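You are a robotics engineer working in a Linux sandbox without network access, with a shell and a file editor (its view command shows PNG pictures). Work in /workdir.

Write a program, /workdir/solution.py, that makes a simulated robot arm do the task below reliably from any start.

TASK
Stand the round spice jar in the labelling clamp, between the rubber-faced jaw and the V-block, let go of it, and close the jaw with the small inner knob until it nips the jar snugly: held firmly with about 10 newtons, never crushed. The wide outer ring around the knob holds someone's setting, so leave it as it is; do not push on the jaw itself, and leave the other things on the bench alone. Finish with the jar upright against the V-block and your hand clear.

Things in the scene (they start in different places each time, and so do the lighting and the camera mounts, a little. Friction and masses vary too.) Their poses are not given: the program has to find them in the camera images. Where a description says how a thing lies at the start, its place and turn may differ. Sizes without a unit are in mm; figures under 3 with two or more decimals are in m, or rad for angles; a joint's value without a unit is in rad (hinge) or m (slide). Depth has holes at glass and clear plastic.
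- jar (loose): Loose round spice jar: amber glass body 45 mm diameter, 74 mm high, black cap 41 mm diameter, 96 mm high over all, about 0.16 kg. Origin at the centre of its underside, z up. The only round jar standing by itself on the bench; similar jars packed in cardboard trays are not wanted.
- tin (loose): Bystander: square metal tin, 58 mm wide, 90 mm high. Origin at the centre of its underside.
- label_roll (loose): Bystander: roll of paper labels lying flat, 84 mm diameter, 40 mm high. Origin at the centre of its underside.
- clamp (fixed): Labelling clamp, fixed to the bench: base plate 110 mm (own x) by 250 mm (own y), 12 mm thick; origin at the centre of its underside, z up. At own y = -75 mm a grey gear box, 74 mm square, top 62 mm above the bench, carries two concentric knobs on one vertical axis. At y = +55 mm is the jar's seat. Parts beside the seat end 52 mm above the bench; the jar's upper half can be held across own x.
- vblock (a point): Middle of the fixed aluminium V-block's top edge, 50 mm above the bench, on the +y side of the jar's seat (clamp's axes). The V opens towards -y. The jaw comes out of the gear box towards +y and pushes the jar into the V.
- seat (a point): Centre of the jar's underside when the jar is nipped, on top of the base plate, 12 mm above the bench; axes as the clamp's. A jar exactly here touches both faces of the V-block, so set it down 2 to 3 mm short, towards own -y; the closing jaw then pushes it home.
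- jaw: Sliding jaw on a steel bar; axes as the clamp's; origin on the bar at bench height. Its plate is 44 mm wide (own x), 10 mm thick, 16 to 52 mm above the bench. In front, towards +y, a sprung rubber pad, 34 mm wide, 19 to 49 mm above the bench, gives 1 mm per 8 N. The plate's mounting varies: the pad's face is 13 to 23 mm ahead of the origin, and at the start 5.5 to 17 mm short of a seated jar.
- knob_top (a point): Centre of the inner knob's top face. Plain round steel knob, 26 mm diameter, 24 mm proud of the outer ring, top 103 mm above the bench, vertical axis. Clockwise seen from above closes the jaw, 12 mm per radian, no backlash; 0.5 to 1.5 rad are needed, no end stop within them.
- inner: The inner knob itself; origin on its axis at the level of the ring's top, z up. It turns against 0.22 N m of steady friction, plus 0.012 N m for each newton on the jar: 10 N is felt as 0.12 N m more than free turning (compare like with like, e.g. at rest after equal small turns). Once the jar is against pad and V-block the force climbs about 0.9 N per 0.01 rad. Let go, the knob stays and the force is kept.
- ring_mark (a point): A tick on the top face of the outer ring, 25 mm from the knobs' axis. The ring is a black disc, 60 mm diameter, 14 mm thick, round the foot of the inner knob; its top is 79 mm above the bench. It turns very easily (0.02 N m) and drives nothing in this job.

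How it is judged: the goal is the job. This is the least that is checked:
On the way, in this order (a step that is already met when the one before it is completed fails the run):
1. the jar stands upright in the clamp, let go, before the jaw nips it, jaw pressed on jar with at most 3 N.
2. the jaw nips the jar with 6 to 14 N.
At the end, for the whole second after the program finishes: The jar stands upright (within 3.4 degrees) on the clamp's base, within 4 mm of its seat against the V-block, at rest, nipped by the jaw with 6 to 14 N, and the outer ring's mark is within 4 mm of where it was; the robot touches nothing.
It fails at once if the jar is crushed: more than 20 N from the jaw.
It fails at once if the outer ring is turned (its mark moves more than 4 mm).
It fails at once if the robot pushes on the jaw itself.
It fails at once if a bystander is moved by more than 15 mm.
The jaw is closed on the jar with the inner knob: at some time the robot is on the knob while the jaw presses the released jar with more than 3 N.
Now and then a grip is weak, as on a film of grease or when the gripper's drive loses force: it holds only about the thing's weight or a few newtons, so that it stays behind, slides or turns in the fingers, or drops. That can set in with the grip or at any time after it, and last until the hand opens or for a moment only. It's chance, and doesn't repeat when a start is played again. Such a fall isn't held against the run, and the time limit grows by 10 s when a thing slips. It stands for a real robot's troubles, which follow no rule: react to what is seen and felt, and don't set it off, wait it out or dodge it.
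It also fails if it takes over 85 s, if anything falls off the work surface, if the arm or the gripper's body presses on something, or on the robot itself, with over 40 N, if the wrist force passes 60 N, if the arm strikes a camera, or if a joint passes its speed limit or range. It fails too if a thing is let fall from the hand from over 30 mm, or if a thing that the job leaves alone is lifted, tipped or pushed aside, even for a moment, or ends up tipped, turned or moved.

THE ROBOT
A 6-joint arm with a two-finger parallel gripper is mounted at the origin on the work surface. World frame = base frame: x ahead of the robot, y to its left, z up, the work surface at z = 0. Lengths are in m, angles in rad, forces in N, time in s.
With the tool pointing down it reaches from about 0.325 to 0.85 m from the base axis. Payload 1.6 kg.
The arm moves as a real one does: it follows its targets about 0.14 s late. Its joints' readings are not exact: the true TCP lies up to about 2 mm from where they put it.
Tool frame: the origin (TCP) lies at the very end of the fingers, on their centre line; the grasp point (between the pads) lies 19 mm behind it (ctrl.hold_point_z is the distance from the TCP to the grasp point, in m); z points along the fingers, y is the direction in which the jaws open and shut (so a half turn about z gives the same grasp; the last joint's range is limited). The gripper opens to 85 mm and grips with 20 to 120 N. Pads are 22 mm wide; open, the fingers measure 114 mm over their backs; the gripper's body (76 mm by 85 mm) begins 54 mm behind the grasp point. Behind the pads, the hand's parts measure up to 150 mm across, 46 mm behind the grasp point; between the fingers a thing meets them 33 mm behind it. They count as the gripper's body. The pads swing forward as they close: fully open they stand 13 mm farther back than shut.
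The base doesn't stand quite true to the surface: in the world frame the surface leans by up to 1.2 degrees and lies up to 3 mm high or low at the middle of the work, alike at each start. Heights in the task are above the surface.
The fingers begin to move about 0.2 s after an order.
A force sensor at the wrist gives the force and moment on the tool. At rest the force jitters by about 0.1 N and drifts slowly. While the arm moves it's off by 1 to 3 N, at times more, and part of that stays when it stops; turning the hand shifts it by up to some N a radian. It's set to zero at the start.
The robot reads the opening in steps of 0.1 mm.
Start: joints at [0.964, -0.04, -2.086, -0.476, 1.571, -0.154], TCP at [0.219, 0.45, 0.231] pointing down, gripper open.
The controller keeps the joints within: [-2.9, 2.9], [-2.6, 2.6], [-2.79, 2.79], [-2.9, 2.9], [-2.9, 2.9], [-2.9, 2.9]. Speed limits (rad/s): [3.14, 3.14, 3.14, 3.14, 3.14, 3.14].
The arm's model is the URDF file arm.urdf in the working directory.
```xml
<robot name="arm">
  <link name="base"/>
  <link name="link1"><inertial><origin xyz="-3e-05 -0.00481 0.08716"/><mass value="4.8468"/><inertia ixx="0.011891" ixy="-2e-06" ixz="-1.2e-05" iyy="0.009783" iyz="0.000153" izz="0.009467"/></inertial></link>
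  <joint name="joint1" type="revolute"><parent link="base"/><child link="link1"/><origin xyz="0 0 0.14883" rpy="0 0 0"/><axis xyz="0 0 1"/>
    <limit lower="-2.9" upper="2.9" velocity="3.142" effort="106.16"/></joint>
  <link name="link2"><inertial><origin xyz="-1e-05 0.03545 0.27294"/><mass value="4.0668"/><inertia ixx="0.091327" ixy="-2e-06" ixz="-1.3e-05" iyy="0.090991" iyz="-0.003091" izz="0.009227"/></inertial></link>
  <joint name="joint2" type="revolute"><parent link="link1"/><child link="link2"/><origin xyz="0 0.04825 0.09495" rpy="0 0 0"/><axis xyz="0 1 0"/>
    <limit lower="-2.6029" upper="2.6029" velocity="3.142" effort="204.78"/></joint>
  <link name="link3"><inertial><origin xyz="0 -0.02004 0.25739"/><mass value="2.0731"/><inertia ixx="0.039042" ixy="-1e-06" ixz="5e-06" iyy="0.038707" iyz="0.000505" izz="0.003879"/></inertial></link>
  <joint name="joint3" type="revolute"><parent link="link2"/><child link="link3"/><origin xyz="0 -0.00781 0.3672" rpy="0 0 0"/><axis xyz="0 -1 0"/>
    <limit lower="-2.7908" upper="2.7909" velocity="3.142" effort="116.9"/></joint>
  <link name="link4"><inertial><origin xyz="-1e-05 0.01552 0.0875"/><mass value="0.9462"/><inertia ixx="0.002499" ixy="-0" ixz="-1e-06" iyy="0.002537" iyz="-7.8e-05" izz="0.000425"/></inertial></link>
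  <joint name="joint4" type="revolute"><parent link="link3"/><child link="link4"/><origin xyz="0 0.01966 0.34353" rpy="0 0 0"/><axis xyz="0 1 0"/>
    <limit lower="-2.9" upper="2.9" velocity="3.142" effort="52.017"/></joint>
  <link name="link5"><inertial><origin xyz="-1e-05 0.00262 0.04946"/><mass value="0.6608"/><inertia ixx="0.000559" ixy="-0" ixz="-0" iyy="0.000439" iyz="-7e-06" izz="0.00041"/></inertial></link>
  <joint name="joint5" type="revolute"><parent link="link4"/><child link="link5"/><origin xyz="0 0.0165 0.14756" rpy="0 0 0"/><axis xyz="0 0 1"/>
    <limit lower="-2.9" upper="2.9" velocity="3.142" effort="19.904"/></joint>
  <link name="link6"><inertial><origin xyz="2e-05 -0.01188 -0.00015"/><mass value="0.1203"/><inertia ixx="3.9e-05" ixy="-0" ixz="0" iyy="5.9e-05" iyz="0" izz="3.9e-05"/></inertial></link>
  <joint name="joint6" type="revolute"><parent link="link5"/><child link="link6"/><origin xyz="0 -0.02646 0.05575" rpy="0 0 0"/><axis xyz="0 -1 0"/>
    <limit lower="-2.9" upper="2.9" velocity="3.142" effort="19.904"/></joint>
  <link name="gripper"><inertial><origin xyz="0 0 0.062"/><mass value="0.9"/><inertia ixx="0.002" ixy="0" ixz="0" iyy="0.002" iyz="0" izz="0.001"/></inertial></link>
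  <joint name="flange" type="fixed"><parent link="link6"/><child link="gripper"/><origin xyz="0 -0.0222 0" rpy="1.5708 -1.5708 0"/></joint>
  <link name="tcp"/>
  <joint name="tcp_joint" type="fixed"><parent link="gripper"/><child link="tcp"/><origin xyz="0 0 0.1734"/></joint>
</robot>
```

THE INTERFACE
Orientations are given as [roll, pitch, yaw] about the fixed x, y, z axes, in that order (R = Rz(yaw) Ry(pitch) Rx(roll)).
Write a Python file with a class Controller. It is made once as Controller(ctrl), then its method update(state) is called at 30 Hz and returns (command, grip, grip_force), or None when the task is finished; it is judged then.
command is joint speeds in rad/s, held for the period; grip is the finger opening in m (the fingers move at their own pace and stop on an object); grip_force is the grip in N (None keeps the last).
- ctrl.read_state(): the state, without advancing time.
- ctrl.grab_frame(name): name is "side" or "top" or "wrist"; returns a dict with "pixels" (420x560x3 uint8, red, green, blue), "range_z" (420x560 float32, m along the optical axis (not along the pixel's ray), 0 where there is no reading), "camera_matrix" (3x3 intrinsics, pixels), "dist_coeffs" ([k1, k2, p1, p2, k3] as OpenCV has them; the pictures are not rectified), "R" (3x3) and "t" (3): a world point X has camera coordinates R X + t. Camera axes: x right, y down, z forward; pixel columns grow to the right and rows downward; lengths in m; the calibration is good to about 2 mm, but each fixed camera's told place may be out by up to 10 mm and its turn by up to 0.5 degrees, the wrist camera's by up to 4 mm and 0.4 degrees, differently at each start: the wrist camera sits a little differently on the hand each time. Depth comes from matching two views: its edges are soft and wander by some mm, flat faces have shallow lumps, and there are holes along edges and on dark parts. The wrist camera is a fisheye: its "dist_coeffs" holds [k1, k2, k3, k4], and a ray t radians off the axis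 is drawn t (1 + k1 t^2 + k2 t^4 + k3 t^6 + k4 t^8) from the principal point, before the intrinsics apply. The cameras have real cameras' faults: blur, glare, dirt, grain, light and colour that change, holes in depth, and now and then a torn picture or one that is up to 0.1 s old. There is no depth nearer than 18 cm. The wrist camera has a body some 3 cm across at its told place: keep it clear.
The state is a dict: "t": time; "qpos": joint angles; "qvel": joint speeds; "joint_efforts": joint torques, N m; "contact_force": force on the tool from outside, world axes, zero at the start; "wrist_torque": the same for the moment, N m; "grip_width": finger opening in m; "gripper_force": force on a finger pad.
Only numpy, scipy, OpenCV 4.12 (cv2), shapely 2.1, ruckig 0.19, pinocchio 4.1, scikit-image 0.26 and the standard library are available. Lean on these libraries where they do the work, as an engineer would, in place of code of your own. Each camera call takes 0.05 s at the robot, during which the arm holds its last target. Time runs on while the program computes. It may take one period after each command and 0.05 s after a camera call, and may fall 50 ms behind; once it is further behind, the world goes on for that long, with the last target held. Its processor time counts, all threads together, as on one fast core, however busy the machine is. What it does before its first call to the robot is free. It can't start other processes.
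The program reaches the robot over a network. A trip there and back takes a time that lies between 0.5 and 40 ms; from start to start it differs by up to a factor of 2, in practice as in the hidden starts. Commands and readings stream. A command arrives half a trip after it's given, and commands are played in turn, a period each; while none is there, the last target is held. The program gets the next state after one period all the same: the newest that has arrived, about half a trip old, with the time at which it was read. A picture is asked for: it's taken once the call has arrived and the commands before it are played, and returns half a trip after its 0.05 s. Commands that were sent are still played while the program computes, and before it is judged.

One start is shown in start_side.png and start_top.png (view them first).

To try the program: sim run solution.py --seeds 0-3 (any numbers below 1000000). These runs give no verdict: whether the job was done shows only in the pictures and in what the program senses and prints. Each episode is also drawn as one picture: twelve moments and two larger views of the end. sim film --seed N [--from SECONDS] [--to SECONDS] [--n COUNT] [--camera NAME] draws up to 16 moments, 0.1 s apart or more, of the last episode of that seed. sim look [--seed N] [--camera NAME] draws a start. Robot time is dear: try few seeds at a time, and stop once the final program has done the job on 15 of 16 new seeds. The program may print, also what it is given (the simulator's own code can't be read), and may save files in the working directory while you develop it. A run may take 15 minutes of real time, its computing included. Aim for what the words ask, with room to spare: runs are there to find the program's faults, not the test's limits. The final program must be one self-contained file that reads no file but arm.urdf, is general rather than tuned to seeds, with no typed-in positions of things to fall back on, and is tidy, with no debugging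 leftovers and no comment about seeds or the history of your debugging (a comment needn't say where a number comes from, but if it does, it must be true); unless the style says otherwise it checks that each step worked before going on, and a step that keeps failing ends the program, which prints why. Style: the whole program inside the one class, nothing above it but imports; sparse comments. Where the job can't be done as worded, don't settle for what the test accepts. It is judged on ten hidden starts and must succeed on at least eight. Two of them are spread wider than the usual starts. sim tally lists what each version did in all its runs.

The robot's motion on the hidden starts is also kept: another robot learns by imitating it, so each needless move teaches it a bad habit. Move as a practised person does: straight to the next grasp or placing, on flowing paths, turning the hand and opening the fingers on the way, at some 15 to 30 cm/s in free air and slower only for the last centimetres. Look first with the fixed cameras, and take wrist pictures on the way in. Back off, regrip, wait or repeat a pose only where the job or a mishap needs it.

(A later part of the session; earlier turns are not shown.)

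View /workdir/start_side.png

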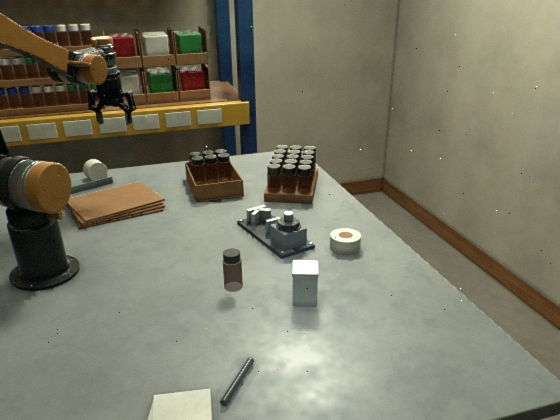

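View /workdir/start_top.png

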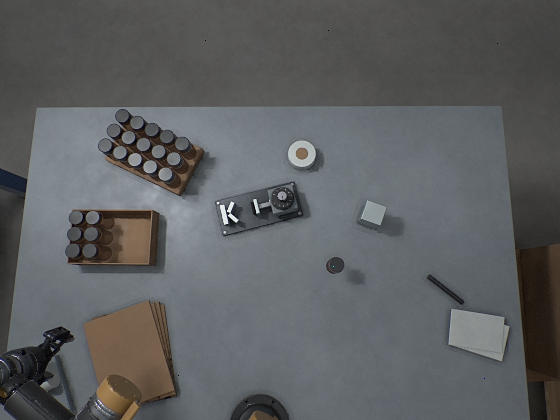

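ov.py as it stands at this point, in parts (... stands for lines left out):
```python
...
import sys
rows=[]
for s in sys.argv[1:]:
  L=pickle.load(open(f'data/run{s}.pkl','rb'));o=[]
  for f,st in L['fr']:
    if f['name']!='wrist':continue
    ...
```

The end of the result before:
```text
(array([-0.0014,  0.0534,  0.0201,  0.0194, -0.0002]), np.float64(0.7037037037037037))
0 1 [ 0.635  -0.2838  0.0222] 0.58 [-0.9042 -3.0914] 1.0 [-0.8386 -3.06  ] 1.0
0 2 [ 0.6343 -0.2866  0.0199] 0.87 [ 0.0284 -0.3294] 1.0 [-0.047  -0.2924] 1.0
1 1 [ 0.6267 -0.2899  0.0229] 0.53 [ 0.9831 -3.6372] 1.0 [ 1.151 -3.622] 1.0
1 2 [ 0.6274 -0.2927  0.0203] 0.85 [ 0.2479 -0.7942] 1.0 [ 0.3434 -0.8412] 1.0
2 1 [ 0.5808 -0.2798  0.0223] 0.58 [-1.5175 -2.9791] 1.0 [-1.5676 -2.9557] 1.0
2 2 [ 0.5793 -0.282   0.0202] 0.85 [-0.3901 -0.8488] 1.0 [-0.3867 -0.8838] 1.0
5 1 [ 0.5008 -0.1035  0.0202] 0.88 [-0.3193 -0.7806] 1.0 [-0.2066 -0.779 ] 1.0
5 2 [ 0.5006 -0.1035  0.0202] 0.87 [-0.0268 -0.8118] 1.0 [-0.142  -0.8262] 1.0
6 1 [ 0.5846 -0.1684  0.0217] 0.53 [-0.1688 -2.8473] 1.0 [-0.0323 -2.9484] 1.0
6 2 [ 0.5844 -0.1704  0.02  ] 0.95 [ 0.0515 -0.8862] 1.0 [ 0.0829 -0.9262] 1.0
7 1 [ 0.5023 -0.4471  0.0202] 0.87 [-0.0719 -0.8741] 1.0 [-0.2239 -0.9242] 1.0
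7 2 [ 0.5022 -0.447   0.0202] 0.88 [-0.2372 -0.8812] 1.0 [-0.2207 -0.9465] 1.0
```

```bash
cd /workdir; cat > edit.py <<'E'
s=open('solution.py').read()
def between(a,b,new):
    global s
    i=s.index(a);j=s.index(b,i) if b else len(s);s=s[:i]+new+s[j:]
def rep(a,b):
    global s
    assert s.count(a)==1,(a,s.count(a));s=s.replace(a,b)
between("    DT = 1 / 30","    def __init__",'''    DT = 1 / 30
    JAR_R, JAR_H, SHOULDER = 0.0225, 0.096, 0.074
    PLATE_H, RING_H, KNOB_H, KNOB_R = 0.012, 0.079, 0.103, 0.013
    APEX_Y = 0.1575
    SPOT = (0, 0.130 - 0.0027, PLATE_H)  # a little short of the seat
    HOLD = 0.052  # TCP above the held jar's underside
    OPEN, OPEN_JAR, OPEN_KNOB = 0.085, 0.064, 0.045
    NIP, FRICTION, TORQUE_PER_N, N_PER_RAD = 10.0, 0.22, 0.012, 90.0
    SPEED = np.array([0.26, 0.26, 0.22, 1.3, 0.9])
    ACCEL = np.array([0.7, 0.7, 0.7, 3.0, 2.0])

    class Failed(Exception):
        pass

    class Mishap(Exception):
        pass

''')
between("    def run(self)","    # Motion",'''    def run(self):
        self.survey()
        yield from self.load_clamp()
        yield from self.close_jaw()
        yield from self.move_z(self.KNOB_H + 0.06, 0.2)

    def survey(self):
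        views = [self.look(name) for name in ("top", "side", "wrist")]
        planes = np.array([self.fit_plane(f) for f in views])
        top, _, wrist = views
        tilt = np.average(planes[:, :2], 0, [1, 1, 2])
        under = wrist["cam"].inverse().translation[:2]
        self.bench = self.plane_frame([*tilt, planes[2] @ [*under, 1] - tilt @ under])
        for f in views:
            f["cam"] = f["cam"] * self.bench
        self.start_motion()
        self.home = self.pose.copy()
        self.mount = wrist["cam"] * self.hand()
        lean = wrist["cam"].rotation @ np.cross([*(planes[2, :2] - tilt), 0], [0, 0, 1])
        self.mount_fix = pin.SE3(pin.exp3(-lean), np.zeros(3))
        self.calibrate(wrist)
        for _ in range(5):
            self.level(top)
            P = self.cloud(top)
            self.clamp, self.jar = self.find_clamp(top, P), self.find_jar(P)
            if self.jar is None:
                side = self.look("side")
                self.level(side)
                self.jar = self.find_jar(self.cloud(side))
            if self.clamp is not None and self.jar is not None:
                P = P[::2, ::2].reshape(-1, 3)
                P = P[(P[:, 2] > 0.01) & (P[:, 2] < 0.14)]
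                self.things = P[self.apart(P, self.jar) > 0.04]
                return
            top = self.look("top")
        raise self.Failed("cannot find the " + ("clamp" if self.clamp is None else "jar"))

    def load_clamp(self):
        for attempt in range(4):
            try:
                if attempt:
                    yield from self.recover_jar()
                seated = self.apart(self.jar, self.place(self.clamp, self.SPOT)) < 0.005 and self.jar[2] < 0.02
                if not seated:
                    yield from self.reach_jar()
                    yield from self.carry_jar()
                    yield from self.stand_in_clamp()
                yield from self.reach_knob(check_jar=not seated)
                return
            except self.Mishap as why:
                print("Mishap:", why)
        raise self.Failed("the jar could not be stood in the clamp")

    def reach_jar(self):
        x, y, z = self.jar
        grasps = [[x, y, z + self.HOLD, self.within_reach(self.clamp_yaw() + turn, self.jar), 0]
                  for turn in (0, -0.4, 0.4, -0.8, 0.8, -1.2, -1.6)]
        yield from self.travel([x, y, z + 0.16, self.clearest(grasps)[3], 0])
        yield from self.glance(z + 0.14, self.see_jar, "the jar is not where it was expected")
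        self.goal[:2], self.grip = self.jar[:2], self.OPEN_JAR
        yield from self.move_z(self.floor + self.jar[2] + self.HOLD, 0.12, early=0.004)

    def carry_jar(self):
        for _ in range(4):
            if (yield from self.close_on(0.045, 28.0)):
                self.hang = self.HOLD
                for _ in self.travel([*self.place(self.clamp, self.SPOT)[:2], 0.14, self.clamp_yaw(), 0]):
                    self.watch_jar()
                    if self.weak() or self.state["grip_width"] < 0.042:
                        self.hang = self.HOLD + 0.025
                        stop = self.stopping_pose()
                        if self.apart(self.things, stop).min() > 0.06 or self.apart(stop, self.jar) < 0.005:
                            break
                    yield
                else:
                    return
                print("The jar is slipping: setting it down")
                self.goal = stop
                rest = self.floor + self.HOLD + self.jar[2] * (self.apart(stop, self.jar) < 0.005)
                yield from self.set_down(rest, 0.04)
                self.jar = np.r_[stop[:2], rest - self.floor - self.HOLD]
            print("Gripping the jar again")
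            yield from self.release(self.OPEN_JAR)
            yield from self.move_z(self.floor + self.jar[2] + self.HOLD, 0.08)
        raise self.Mishap("no firm grip on the jar")

    def stand_in_clamp(self):
        f = yield from self.glance(0.128, self.see_seat, "the V-block cannot be made out", self.Failed)
        self.watch_jar()
        foot, pitch = self.see_held_jar(f)
        yaw = self.clamp_yaw()
        x, y, rest = self.place(self.clamp, self.SPOT) + [0, 0, self.floor] - self.attitude(yaw, pitch) @ foot
        self.goal, self.vmax[2] = np.array([x, y, rest + 0.046, yaw, pitch]), 0.05
        yield from self.wait(0.1)
        while self.still < 5 or self.pose[2] > rest + 0.052:
            self.watch_jar()
            yield
        if not (yield from self.set_down(rest, 0.06)):
            yield from self.travel([*self.jar[:2], self.jar[2] + 0.11, yaw, pitch])
            yield from self.set_down(rest - self.PLATE_H + self.jar[2], 0.04)
            raise self.Mishap("the jar would not go down into the clamp")
        self.jar = self.place(self.clamp, self.SPOT)
        yield from self.release(self.OPEN_JAR)

    def set_down(self, rest, slack):
        """Lower the jar until it is felt to stand; tell whether that was near the expected height."""
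        self.goal[2] = rest - 0.004
        forces = []
        while not self.there():
            self.watch_jar()
            above = self.pose[2] - rest
            self.vmax[2] = 0.12 if above > slack + 0.01 else 0.04 if above > 0.005 else 0.01
            if self.vel[2] < 0:
                forces.append(self.state["contact_force"][2])
            if len(forces) > 4 and forces[-1] - np.median(forces) > (5.0 if above > 0.003 else 2.5):
                self.goal[2], self.vmax[2] = self.hand().translation[2], 0.08
                break
            yield
        while not self.there(0.001):
            yield
        return self.goal[2] < rest + 0.022

    def reach_knob(self, check_jar):
        yield from self.move_z(0.135, 0.2, early=0.025)
        # Leave the last joint room for the whole clockwise turn.
        yaw = self.within_reach(self.clamp_yaw(), self.clamp, low=-0.8)
        yield from self.travel([*self.clamp[:2], 0.135, yaw, 0])
        self.grip = self.OPEN_KNOB
        f = yield from self.glance(0.122, self.see_knob, "the knob cannot be made out", self.Failed)
        if check_jar and not (self.see_jar_seated(f) or self.see_jar_seated(self.wrist_view())):
            raise self.Mishap("the jar is not standing in its seat")
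        self.goal[:2] = self.clamp[:2]
        yield from self.move_z(self.floor + self.RING_H + 0.007, 0.07)

    def close_jaw(self):
        self.trimming = False
        self.free_torques, self.nip, self.turned = [], 0.0, 0.0
        for _ in range(5):
            loads = []
            for _ in range(7):
                yield
                loads.append([*self.state["contact_force"], self.torque()])
            self.zero = np.mean(loads[2:], 0)
            nipped = (yield from self.close_on(0.026, 70.0)) and (yield from self.turn_knob())
            yield from self.release(self.OPEN_KNOB)
            if nipped:
                print(f"Jar nipped with about {self.nip:.1f} N after {self.turned:.2f} rad")
                return
            print("The knob is slipping: gripping it again")
            self.goal[3] = self.within_reach(self.pose[3], self.clamp, low=-0.8 - self.turned)
            while not self.there():
                yield
            if self.turned > 1.75:
                break
        yield from self.move_z(self.KNOB_H + 0.06, 0.2)
        raise self.Failed("the jaw does not meet the jar" if self.turned > 1.75 else "the knob keeps slipping")

    def turn_knob(self):
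        """Turn without a break, so that the torque is always compared with that of free turning."""
        start, before, torques = self.hand_yaw(), self.turned, []
        turned = gained = 0.0
        while not self.weak() and self.turned <= 1.75:
            push = self.state["contact_force"] - self.zero[:3]
            self.trim += np.clip((push - np.clip(push, -6, 6)) * 2e-4, -0.004, 0.004) * self.DT
            turned = start - self.hand_yaw()
            torques.append(self.torque() - self.zero[3])
            torque = np.mean(torques[-4:])
            if turned > 0.08 and torque < 0.7 * self.FRICTION:
                break
            if torque > 0.7 * self.FRICTION:
                self.turned = before + turned
            if turned > 0.08 and self.nip < 2.5:
                self.free_torques.append(torques[-1])
            free = np.median(self.free_torques[-60:]) if len(self.free_torques) > 10 else self.FRICTION
            nip = (torque - free) / self.TORQUE_PER_N
            if nip > self.nip or (turned > 0.08 and abs(nip) < 1 and turned - gained > 0.04):
                self.nip, gained = nip, turned
            if nip > self.NIP - 0.4:
                self.goal[3] = self.pose[3]
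                return True
            if self.nip > 2.5 and turned - gained > 0.12:
                break
            # Never aim beyond the turn that would bring the force to the wanted nip.
            lead = max((self.NIP - self.nip) / self.N_PER_RAD, 0.008)
            self.goal[3] = min(self.hand_yaw() - lead, self.pose[3])
            self.vmax[3] = 0.45 if self.turned < 0.22 else 0.22 if self.nip < 2.5 else 0.08
            yield
        self.goal[3] = self.hand_yaw()
        return False

    # Getting the jar back

    def recover_jar(self):
        self.goal = self.stopping_pose()
        yield from self.release(self.OPEN_JAR)
        yield from self.move_z(0.19, 0.2, early=0.06)
        self.grip = self.OPEN
        for vantage in ([*self.jar[:2], 0.19, self.pose[3], 0], self.home):
            yield from self.travel(vantage)
            for name in ("wrist", "top", "wrist", "top"):
                yield from self.wait(0.3)
                f = self.look(name)
                self.level(f)
                P = self.cloud(f)
                jar = self.find_jar(P, moved=True)
                if jar is not None:
                    self.jar = jar
                    return
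                lying = self.find_lying_jar(f, P)
                if lying is not None:
                    yield from self.stand_jar_up(lying)
                    return
        raise self.Failed("the jar was dropped and is nowhere it can be picked up from")

    def stand_jar_up(self, lying):
        """Grip the fallen jar with the hand leaning 45 degrees one way, then lean it the other way."""
        print("The jar has fallen over: standing it up")
        for _ in range(8):
            yield from self.travel([*lying[:2], 0.17, self.lying_grasp(lying)[3], 0])
            yield from self.wait(0.4)
            f = self.wrist_view()
            last, lying = lying, self.find_lying_jar(f, self.cloud(f))
            if lying is None:
                self.jar = np.r_[last[:2], 0]
                raise self.Mishap("lost sight of the fallen jar")
            if self.apart(last, lying) < 0.004:
                break
        self.jar = np.r_[lying[:2], 0]
        grasp = self.lying_grasp(lying) + [0, 0, self.floor, 0, 0]
        foot = self.attitude(*grasp[3:]).T @ (self.place(lying, [-0.037, 0, self.floor + self.JAR_R]) - grasp[:3])
        stands = [[*(self.jar + [0, 0, self.floor] - self.attitude(yaw, -grasp[4]) @ foot), yaw, -grasp[4]]
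                  for yaw in grasp[3] + np.array([0, 0.5, -0.5, 1, -1, 1.6, -1.6, 2.3, -2.3])]
        stand = self.clearest(stands)
        if min(self.clearance(grasp), self.clearance(stand)) < 0.003:
            raise self.Failed("there is no room to stand the fallen jar up")
        self.grip = self.OPEN_JAR + 0.006
        yield from self.travel([*grasp[:2], 0.13, *grasp[3:]])
        yield from self.move_z(grasp[2], 0.1)
        if not (yield from self.close_on(0.045, 45.0)):
            raise self.Mishap("no firm grip on the fallen jar")
        yield from self.move_z(0.14, 0.2, early=0.06)
        self.goal = np.r_[stand[:2], 0.14, stand[3:]]
        while not self.there(0.02):
            self.watch_jar()
            yield
        yield from self.set_down(stand[2] + 0.001, 0.02)
        yield from self.release(self.OPEN_JAR)
        yield from self.move_z(0.16, 0.2, early=0.03)
        self.grip = self.OPEN

    def lying_grasp(self, lying):
        point, grasps = self.place(lying, [0.026, 0, 0.027]), []
        for turn, pitch in ((0, np.pi / 4), (np.pi, -np.pi / 4)):
            yaw = self.within_reach(lying[2] + turn, lying, -np.pi, np.pi)
            grasps.append([*(point + self.attitude(yaw, pitch)[:, 2] * self.ctrl.hold_point_z), yaw, pitch])
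        return self.clearest(sorted(grasps, key=lambda g: abs(g[3] - self.pose[3])))

    # The hand

    def close_on(self, width, force):
        self.grip, self.grip_force = 0.0, force
        firm = 0
        for _ in range(27):
            yield
            if self.state["grip_width"] < width - 0.008:
                break
            firm = firm + 1 if not self.weak() and self.state["grip_width"] < width + 0.003 else 0
            if firm == 4:
                return True
        return False

    def release(self, width):
        self.grip, self.hang = width, 0.0
        for _ in range(60):
            if self.state["grip_width"] > width - 0.01:
                return
            yield
        raise self.Failed("the fingers did not open")

    def weak(self):
        return self.state["gripper_force"] < 0.5 * self.grip_force

    def watch_jar(self):
        if self.state["grip_width"] < 0.034:
            self.jar = np.r_[self.hand().translation[:2], 0]
            raise self.Mishap("the jar slipped out of the fingers")

    def torque(self):
        return -self.state["wrist_torque"] @ (self.bench * self.hand()).rotation[:, 2]

    def clamp_yaw(self):
        """Fingers across the clamp, camera on the V-block's side."""
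        return self.within_reach(self.clamp[2] + np.pi / 2, self.clamp)

    def within_reach(self, yaw, where, low=-2.6, high=2.6):
        bearing = np.arctan2(where[1], where[0])
        return bearing + np.clip(self.wrap(yaw - bearing), low, high)

    def clearance(self, pose):
        """Gap between the hand, as a few balls, and the other things; negative if out of reach."""
        pose, q = np.array(pose), self.q
        for share in np.linspace(0.2, 1, 5):
            q = self.ik(self.pose + share * (pose - self.pose), q)
        if np.abs(q).max() > 2.8 or q[2] > -0.35 or np.linalg.norm(self.fk(q).translation - pose[:3]) > 0.01:
            return -1.0
        balls = np.array([[0, 0.038, -0.015, 0.012], [0, 0.046, -0.045, 0.016], [0, 0.052, -0.068, 0.022],
                          [0, 0, -0.11, 0.048], [0, 0, -0.21, 0.08], [0.075, 0, -0.142, 0.028]])
        balls = np.r_[balls, balls * [1, -1, 1, 1]]
        near = self.things[self.apart(self.things, pose) < 0.3]
        gap = (balls[:, :3] @ self.attitude(*pose[3:]).T + pose[:3])[:, None] - near
        gap[..., 2] = np.maximum(gap[..., 2], 0)
        return np.min(np.linalg.norm(gap, axis=2) - balls[:, 3:], initial=0.022)

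    def clearest(self, poses):
        return np.array(max(poses, key=self.clearance))

''')
rep('''    def fk(self, q):''','''    @staticmethod
    def apart(a, b):
        return np.linalg.norm(a[..., :2] - b[:2], axis=-1)

    @staticmethod
    def attitude(yaw, pitch):
        return pin.rpy.rpyToMatrix(np.pi, pitch, yaw)

    def fk(self, q):''')
rep('''    def ik(self, pose, q, rounds=3):
        goal = pin.SE3(pin.rpy.rpyToMatrix(np.pi, pose[4], pose[3]), pose[:3] + self.trim)
        for _ in range(rounds):''','''    def hand_yaw(self):
        R = self.hand().rotation
        return self.pose[3] + self.wrap(np.arctan2(R[1, 0], R[0, 0]) - self.pose[3])

    def ik(self, pose, q):
        goal = pin.SE3(self.attitude(*pose[3:]), pose[:3] + self.trim)
        for _ in range(3):''')
rep("self.OPEN, 30.0\n","self.OPEN, 28.0\n        self.hang = 0.0\n")
rep('''        for axes, planner in self.planners:
''','''        for axes, planner in self.planners:
            if np.abs([self.goal - self.pose, self.vel])[:, axes].max() < 1e-6:
                self.vel[axes] = self.acc[axes] = 0
                continue
''')
rep('''            planner.calculate(ask, path)
''','''            try:
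                planner.calculate(ask, path)
            except ruckig.RuckigError:
                ask.synchronization = ruckig.Synchronization.No
                planner.calculate(ask, path)
''')
rep("= self.pose[axes], self.goal[axes]","= self.pose[axes].round(9), self.goal[axes].round(9)")
rep("= self.vel[axes], self.acc[axes]\n","= self.vel[axes].round(9), self.acc[axes].round(9)\n")
rep("np.abs(self.vel[:2]).max() < 0.002","np.abs(self.vel[[0, 1, 4]]).max() < 0.002")
rep("self.still > 5:","self.still > 5 and self.vel[2] < -0.015:")
between("    def there(self)","    # Cameras",'''    def there(self, within=2e-4):
        return np.abs(self.goal - self.pose).max() < within

    def stopping_pose(self):
        return self.pose + self.vel * (np.max(np.abs(self.vel) / self.ACCEL) / 2 + 0.1)

    def move_z(self, z, speed, early=2e-4):
        self.goal[2], self.vmax[2] = z, speed
        while abs(z - self.pose[2]) > early:
            yield

    def travel(self, goal):
        """One arc to the goal, with whatever hangs below the TCP passing over the things on the way."""
        goal, start = np.array(goal, float), self.pose[:2].copy()
        length = self.apart(goal, start)
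        heading = np.arctan2(*(goal[:2] - start)[::-1])
        along, aside, height = self.place([0, 0, -heading], self.things - [*start, 0]).T
        half = np.sqrt(np.maximum(0.05 ** 2 - aside ** 2, 0))
        met = (half > 0) & (along + half > 0) & (along - half < length)
        first, last, height = (along - half)[met], (along + half)[met], height[met] + 0.025
        self.vmax = self.SPEED.copy()
        self.vmax[:2] *= max(abs(np.cos(heading)), abs(np.sin(heading)))
        self.goal[2] = np.max(height + self.hang, initial=goal[2])
        if self.goal[2] < self.pose[2]:
            self.vmax[2] = np.clip((self.pose[2] - self.goal[2]) / (length + 0.02) * self.SPEED[0], 0.02, self.SPEED[2])
        leave = np.max(height + self.hang - 0.01 - 0.7 * np.maximum(first, 0),
                       initial=min(self.pose[2] + self.hang / 2, goal[2] - 0.02))
        while self.pose[2] < leave:
            yield
        self.goal = goal.copy()
        while True:
            self.goal[2] = np.max(height[last > self.apart(self.pose, start)] + self.hang, initial=goal[2])
            if self.there(0.001):
                return
            yield

    def glance(self, lowest, see, complaint, error=Mishap):
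        """A wrist picture taken while sinking slowly, once the sideways motion has died away."""
        self.goal[2], self.vmax[2] = lowest, 0.02
        yield from self.wait(0.27)
        for _ in range(5):
            f = self.look("wrist")
            if see(f):
                return f
            yield from self.wait(0.1)
        raise error(complaint)

''')
rep('''            f["cam"] = self.mount_fix * f["cam"]
        return f
''','''            f["cam"] = self.mount_fix * f["cam"]
        f["range_z"] = cv2.medianBlur(f["range_z"], 3)
        return f

    def wrist_view(self):
        f = self.look("wrist")
        self.level(f)
        return f
''')
between("    def level(self","    def calibrate",'''    def level(self, f):
        """Put the bench at z = 0 in this view; the wrist camera also gives its height under the hand."""
        plane = self.fit_plane(f)
        if f["name"] == "wrist":
            self.floor = plane @ [*self.pose[:2], 1]
            plane = [0, 0, self.floor]
        f["cam"] = f["cam"] * self.plane_frame(plane)

    @staticmethod
    def with_glass(f):
        """The view with its depth holes as a fourth colour: they outline glass in any light."""
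        return dict(f, pixels=np.dstack([f["pixels"], np.uint8(f["range_z"] == 0) * 40]))

''')
between("        pad = np.concatenate","        pads = ",'''        y = self.state["grip_width"] / 2
        pad = np.concatenate([
            self.outline([[0.009, y, -0.013], [-0.009, y, -0.013]], [12]),
            self.outline([[-0.011, y, -0.015], [-0.011, y, -0.041]], [16]),
            self.outline([[0.0092, y + 0.001, -0.013], [0.0092, y + 0.008, -0.013]], [6])])
''')
rep('''        guess = self.search_edges(view, pads, np.mgrid[-6:7, -6:7, -6:7:2].reshape(3, -1).T * 0.001)
        shift, quality = self.fit_edges(view, lambda x: pads + x, guess, (2, 2))
        if quality < 0.7:
            return False
''','''        shift, quality = self.fit_edges(view, lambda x: pads + x, np.zeros(3), (2, 2))
        if quality < 0.9:
            guess = self.search_edges(view, pads, np.mgrid[-6:7, -6:7, -6:7:2].reshape(3, -1).T * 0.001)
            shift, quality = self.fit_edges(view, lambda x: pads + x, guess, (2, 2))
        if quality < max(0.6, self.mount_quality - 0.1):
            return
''')
rep('''fix * f["cam"]
        return True
''','''fix * f["cam"]
        self.mount_quality = quality
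''')
rep("self.mount_fix = pin.SE3.Identity()","self.mount_fix, self.mount_quality = pin.SE3.Identity(), 0.0")
between("    def clamp_edges","        arm = ",'''    def knob_edges(self):
        return np.concatenate([
            self.rectangle(0.055, -0.05, 0.2, self.PLATE_H, [0, 25, 0, 25]),
            self.rectangle(0.037, -0.037, 0.037, 0.062, [0, 10, 10, 10]),
            self.circle(0.03, self.RING_H, 30), self.circle(self.KNOB_R, self.KNOB_H, 60)])

    def seat_edges(self):
''')
between("    def find_jar(self",None,'''    def find_jar(self, P, moved=False):
        """The standing jar's foot, from its cap: at first the one cap with nothing beside it,
        afterwards the one that is not among the other things."""
        flat, found = P[::2, ::2].reshape(-1, 3), []
        flat = flat[np.isfinite(flat[:, 2])]
        for blob in self.blobs(P, 0.08, 0.16):
            top = np.percentile(blob[:, 2], 70)
            cap = blob[blob[:, 2] > top - 0.008]
            centre, spread = cap.mean(0), np.hypot(*cap[:, :2].std(0))
            if not 0.0095 < spread < 0.0172 or not -0.01 < top - self.JAR_H < (0.058 if moved else 0.012):
                continue
            r = self.apart(flat, centre)
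            around = flat[(r > 0.03) & (r < 0.065), 2]
            crowding = np.mean(around > (0.07 if moved else 0.025)) if len(around) > 15 else 1
            if crowding > 0.25 or moved and self.apart(self.things[self.things[:, 2] > 0.07], centre).min() < 0.025:
                continue
            base = top - self.JAR_H if moved and top - self.JAR_H > 0.007 else 0.0
            found.append((crowding + 50 * abs(spread - 0.013), *centre[:2], base))
        return np.array(min(found)[1:]) if found else None

    def find_lying_jar(self, f, P):
        """Middle of the glass, which is a hole in the depth, and the heading from there to the cap."""
        eye = f["cam"].inverse()
        labels, _ = ndimage.label(cv2.morphologyEx(np.uint8(f["range_z"] == 0), cv2.MORPH_OPEN, np.ones((7, 7))))
        raised = P[(P[..., 2] > 0.028) & (P[..., 2] < 0.052)]
        for i, box in enumerate(ndimage.find_objects(labels)):
            rays = self.rays[f["name"]][box][labels[box] == i + 1]
            if not 150 < len(rays) < 6000:
                continue
            rays = rays @ eye.rotation.T
            glass = eye.translation + rays * (self.JAR_R - eye.translation[2]) / rays[:, 2:]
            centre, size, angle = cv2.minAreaRect(np.float32(glass[:, :2]))
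            if not (0.06 < max(size) < 0.105 and 0.035 < min(size) < 0.07):
                continue
            if self.apart(self.things, np.array(centre)).min() < 0.015:
                continue
            lying = np.r_[centre, np.radians(angle) + np.pi / 2 * (size[1] > size[0])]
            ends = [np.sum(self.apart(raised, self.place(lying, [x, 0, 0])) < 0.016) for x in (0.048, -0.048)]
            if max(ends) > 15:
                return lying + [0, 0, np.pi * np.argmax(ends)]
        return None

    def foot_edges(self, f, jar):
        facing = np.arctan2(*(f["cam"].inverse().translation - jar)[1::-1])
        return self.place([*jar[:2], facing], self.circle(self.JAR_R, jar[2], 40, 1.3))

    def see_jar(self, f):
        self.calibrate(f)
        self.level(f)
        jar = self.find_jar(self.cloud(f, 2), moved=True)
        if jar is None or self.apart(jar, self.jar) > 0.05 or not self.mount_quality:
            return False
        foot = self.foot_edges(f, jar)
        shift, quality = self.fit_edges(self.with_glass(f), lambda x: foot + [*x, 0], [0, 0], (4, 2, 2))
        self.jar = jar + [*shift, 0] if quality > 0.7 and np.hypot(*shift) < 0.005 else jar
        return True

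    def see_held_jar(self, f):
        """The jar's foot in the tool frame, and the hand's pitch that makes the jar upright."""
        view = dict(self.with_glass(f), cam=self.mount_fix * self.mount)
        edges = np.concatenate([self.circle(self.JAR_R, 0.06, 40, 1.3),
                                self.circle(0.0195, 0.06 - self.SHOULDER, 40, 1.1)])

        def posed(x, P=edges):
            return P @ pin.rpy.rpyToMatrix(0, x[2], 0).T + [x[0], 0, x[1] + self.HOLD - 0.06]

        (shift,), quality = self.fit_edges(view, lambda x: posed([x[0], 0.001, 0]), [0], (2, 1.5))
        best = [shift * (quality > 0.45), 0.001, 0]
        if quality < 0.7:
            shifts = np.mgrid[-4:5, 0:1, -2:40:1.5].reshape(3, -1).T * 0.001
            for pitch in (0, 0.06, -0.06, 0.12, -0.12):
                guess = self.search_edges(view, posed([0, 0, pitch]), shifts)
                x, q = self.fit_edges(view, posed, [guess[0], guess[2], pitch], (2, 1.5))
                if q > max(quality + 0.1, 0.7):
                    best, quality = x, q
        return posed(best, np.array([0, 0, 0.06])), best[2]

    def see_jar_seated(self, f):
        jar = self.place(self.clamp, self.SPOT)
        edges = np.concatenate([self.foot_edges(f, jar), self.circle(0.02, self.JAR_H, 60) + jar])
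        shift, quality = self.fit_edges(self.with_glass(f), lambda x: edges + [*x, 0], [0, 0], (5, 3, 2))
        u, v = self.project(f, jar + [0, 0, 0.02]).astype(int)
        return quality > 0.3 and np.hypot(*shift) < 0.005 and np.mean(f["range_z"][v - 8:v + 8, u - 8:u + 8] == 0) > 0.8

    def see_seat(self, f):
        self.level(f)
        pose, _ = self.fit_relief(f, np.float32(self.cloud(f)[..., 2]), self.clamp[None], (0.008, 0.003, 0.0015))
        return self.fit_clamp(f, self.seat_edges(), pose, 0.6)

    def see_knob(self, f):
        self.level(f)
        return self.fit_clamp(f, self.knob_edges(), self.clamp, 0.4)

    def fit_clamp(self, f, edges, pose, needed):
        pose, _ = self.fit_edges(f, lambda x: self.place(x, edges), pose, (5, 3, 2))
        fit, quality = self.fit_edges(f, lambda x: self.place(x, edges) + [0, 0, x[3]], [*pose, 0], (2,))
        if quality < needed or abs(fit[3]) > 0.006:
            return False
        self.clamp = fit[:3]
        self.floor += fit[3] / 2
        return True
''')
open('solution.py','w').write(s)
E
python3 edit.py; cat > sm.py <<'E'
from u import *
import sys,itertools
from solution import Controller
c=Controller(None);ims=[]
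for s in sys.argv[1:]:
  L=pickle.load(open(f'data/run{s}.pkl','rb'));G=L['log']
  K=[g for g in G if g[4].startswith('close_jaw')];D=[g for g in G if g[4].startswith('load_clamp/stand_in_clamp/')and'glance'not in g[4]]
  if not K: print(s,'no knob');continue
  tau=np.array([-g[0]['wrist_torque']@c.fk(g[0]['qpos']).rotation[:,2] for g in K]);yaw=np.unwrap([np.arctan2(g[2][1,0],g[2][0,0]) for g in K]);a=yaw[0]-yaw
  F=np.array([g[0]['contact_force'] for g in K]);FD=np.array([g[0]['contact_force'] for g in D]);FD-=np.median(FD,0)
  sm=np.convolve(tau,np.ones(5)/5,'same');b=np.median(tau[(a>.1)&(a<.35)])
  print(s,'T%.1f turn %.2f base %.3f peakN %.1f knobF %.0f | place maxF'%(G[-1][0]['t'],a.max(),b,(sm.max()-b)/.012,np.linalg.norm(F,axis=1).max()),abs(FD[:-22]).max(0).round(1),abs(FD).max(0).round(1))
  im=np.full((300,480,3),255,np.uint8)
  for v in(b,b+.072,b+.12,b+.168):cv2.line(im,(0,int(300-v*700)),(480,int(300-v*700)),(200,200,200))
  cv2.polylines(im,[np.int32(np.c_[a*280+10,300-tau*700])],False,(200,0,0));cv2.putText(im,s,(5,15),0,.5,(0,0,0));ims.append(im)
while len(ims)%4:ims.append(ims[0]*0)
if ims:cv2.imwrite('b.png',np.vstack([np.hstack(ims[i:i+4]) for i in range(0,len(ims),4)]))
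E
./go.sh 0-3; python3 ov.py 1 2 3; python3 sm.py 0 1 2 3
```

View /workdir/a.png

View /workdir/b.png

```text
seed 0: ran (22.48 s, 0.11 s of it while the program computed)
  : {'wrist_N': 17.06, 'joint_speed': 0.23}
  printed:
    0.0 calibrate [0.0005 0.0008 0.001 ] d [0.5 0.8 1. ] q 0.44
    0.0 calibrate [-0.0016  0.0018 -0.0016] d [ 0.4 -0.2  0.4] q 0.99
    4.1 calibrate [0.0001 0.     0.0001] d [0.1 0.  0.1] q 0.99
    4.1 see_jar [-0.0006 -0.0019] d [-0.6 -1.9] q 1.00
    8.5 fit_clamp [ 0.4519  0.064  -0.4267] d [ 7.9 -5.9 64.9] q 0.91
    8.5 fit_clamp [ 0.4519  0.064  -0.4266  0.    ] d [ 0.  -0.   0.1  0. ] q 0.91
    8.5 see_held_jar [-0.0002] d [-0.2] q 0.89
    12.9 fit_clamp [ 0.451   0.0635 -0.4252] d [-0.9 -0.5  1.4] q 0.72
    12.9 fit_clamp [ 0.4507  0.0627 -0.4247 -0.0024] d [-0.3 -0.8  0.6 -2.4] q 0.79
    12.9 see_jar_seated [0.0008 0.003 ] d [0.8 3. ] q 0.87
    Jar nipped with about 9.7 N after 1.16 rad
seed 1: ran (23.22 s, 0.07 s of it while the program computed)
  : {'wrist_N': 18.62, 'joint_speed': 0.28}
  printed:
    0.0 calibrate [ 0.0009 -0.0011  0.0018] d [ 0.9 -1.1  1.8] q 0.41
    0.0 calibrate [-0.0011 -0.002  -0.0012] d [-0.1 -0.   0.8] q 1.00
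    4.1 calibrate [-0.     -0.      0.0002] d [-0.  -0.   0.2] q 1.00
    4.1 see_jar [ 0.0016 -0.0035] d [ 1.6 -3.5] q 1.00
    8.2 fit_clamp [ 0.6909 -0.0327  0.4055] d [-1.9 -0.6  2. ] q 0.80
    8.2 fit_clamp [ 0.6906 -0.0333  0.403  -0.0018] d [-0.2 -0.6 -2.5 -1.8] q 0.77
    8.2 see_held_jar [-0.0004] d [-0.4] q 0.91
    12.7 fit_clamp [ 0.6911 -0.0334  0.4031] d [ 0.5 -0.2  0.1] q 0.62
    12.7 fit_clamp [ 0.6915 -0.0344  0.4034 -0.0028] d [ 0.3 -1.   0.3 -2.8] q 0.66
    12.7 see_jar_seated [-0.0018  0.0016] d [-1.8  1.6] q 0.85
    Jar nipped with about 9.7 N after 1.30 rad
seed 2: ran (23.16 s, 0.05 s of it while the program computed)
  : {'wrist_N': 15.34, 'joint_speed': 0.21}
  printed:
    0.0 calibrate [-0.0028  0.0009  0.0001] d [-2.8  0.9  0.1] q 1.00
    4.0 calibrate [ 0.     -0.0001 -0.    ] d [ 0.  -0.1 -0. ] q 1.00
    4.0 see_jar [-0.0011 -0.0023] d [-1.1 -2.3] q 1.00
    8.3 fit_clamp [ 0.4932  0.0156 -0.3602] d [ -3.4   3.4 -28.6] q 0.92
    8.3 fit_clamp [ 0.4928  0.0153 -0.362  -0.002 ] d [-0.4 -0.2 -1.8 -2. ] q 0.92
    8.3 see_held_jar [-0.0002] d [-0.2] q 0.86
    12.7 fit_clamp [ 0.4929  0.0159 -0.3593] d [0.1 0.6 2.8] q 0.68
    12.7 fit_clamp [ 0.4926  0.0151 -0.3601 -0.0021] d [-0.4 -0.8 -0.9 -2.1] q 0.76
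    12.7 see_jar_seated [0.0009 0.0013] d [0.9 1.3] q 0.85
    Jar nipped with about 9.7 N after 1.32 rad
seed 3: ran (22.64 s)
  : {'wrist_N': 10.98, 'joint_speed': 0.26}
  printed:
    0.0 calibrate [ 0.0012  0.0003 -0.0019] d [ 1.2  0.3 -1.9] q 1.00
    3.9 calibrate [ 0.     -0.      0.0001] d [ 0.  -0.   0.1] q 1.00
    3.9 see_jar [ 0.0003 -0.0019] d [ 0.3 -1.9] q 1.00
    8.3 fit_clamp [0.5263 0.0665 0.0857] d [ 3.2  1.1 12.3] q 0.91
    8.3 fit_clamp [ 0.5263  0.0663  0.085  -0.0025] d [-0.  -0.2 -0.6 -2.5] q 0.91
    8.3 see_held_jar [0.0001] d [0.1] q 0.90
    12.8 fit_clamp [0.5252 0.0665 0.0833] d [-1.1  0.2 -1.7] q 0.65
    12.8 fit_clamp [ 0.5255  0.0655  0.0846 -0.0024] d [ 0.3 -1.   1.2 -2.4] q 0.72
    12.8 see_jar_seated [-0.0004  0.0018] d [-0.4  1.8] q 0.87
    Jar nipped with about 9.7 N after 1.19 rad
4 run
0 T21.1 turn 1.16 base 0.226 peakN 10.3 knobF 17 | place maxF [0.9 0.7 0.7] [ 1.1  0.7 10. ]
1 T21.9 turn 1.31 base 0.226 peakN 10.2 knobF 18 | place maxF [0.5 0.7 0.7] [ 1.6  0.7 10.4]
2 T21.8 turn 1.33 base 0.222 peakN 9.8 knobF 16 | place maxF [0.7 0.6 0.7] [1.4 0.6 9.9]
3 T21.3 turn 1.20 base 0.226 peakN 9.6 knobF 11 | place maxF [1.  0.6 0.9] [ 2.1  0.6 11. ]
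```

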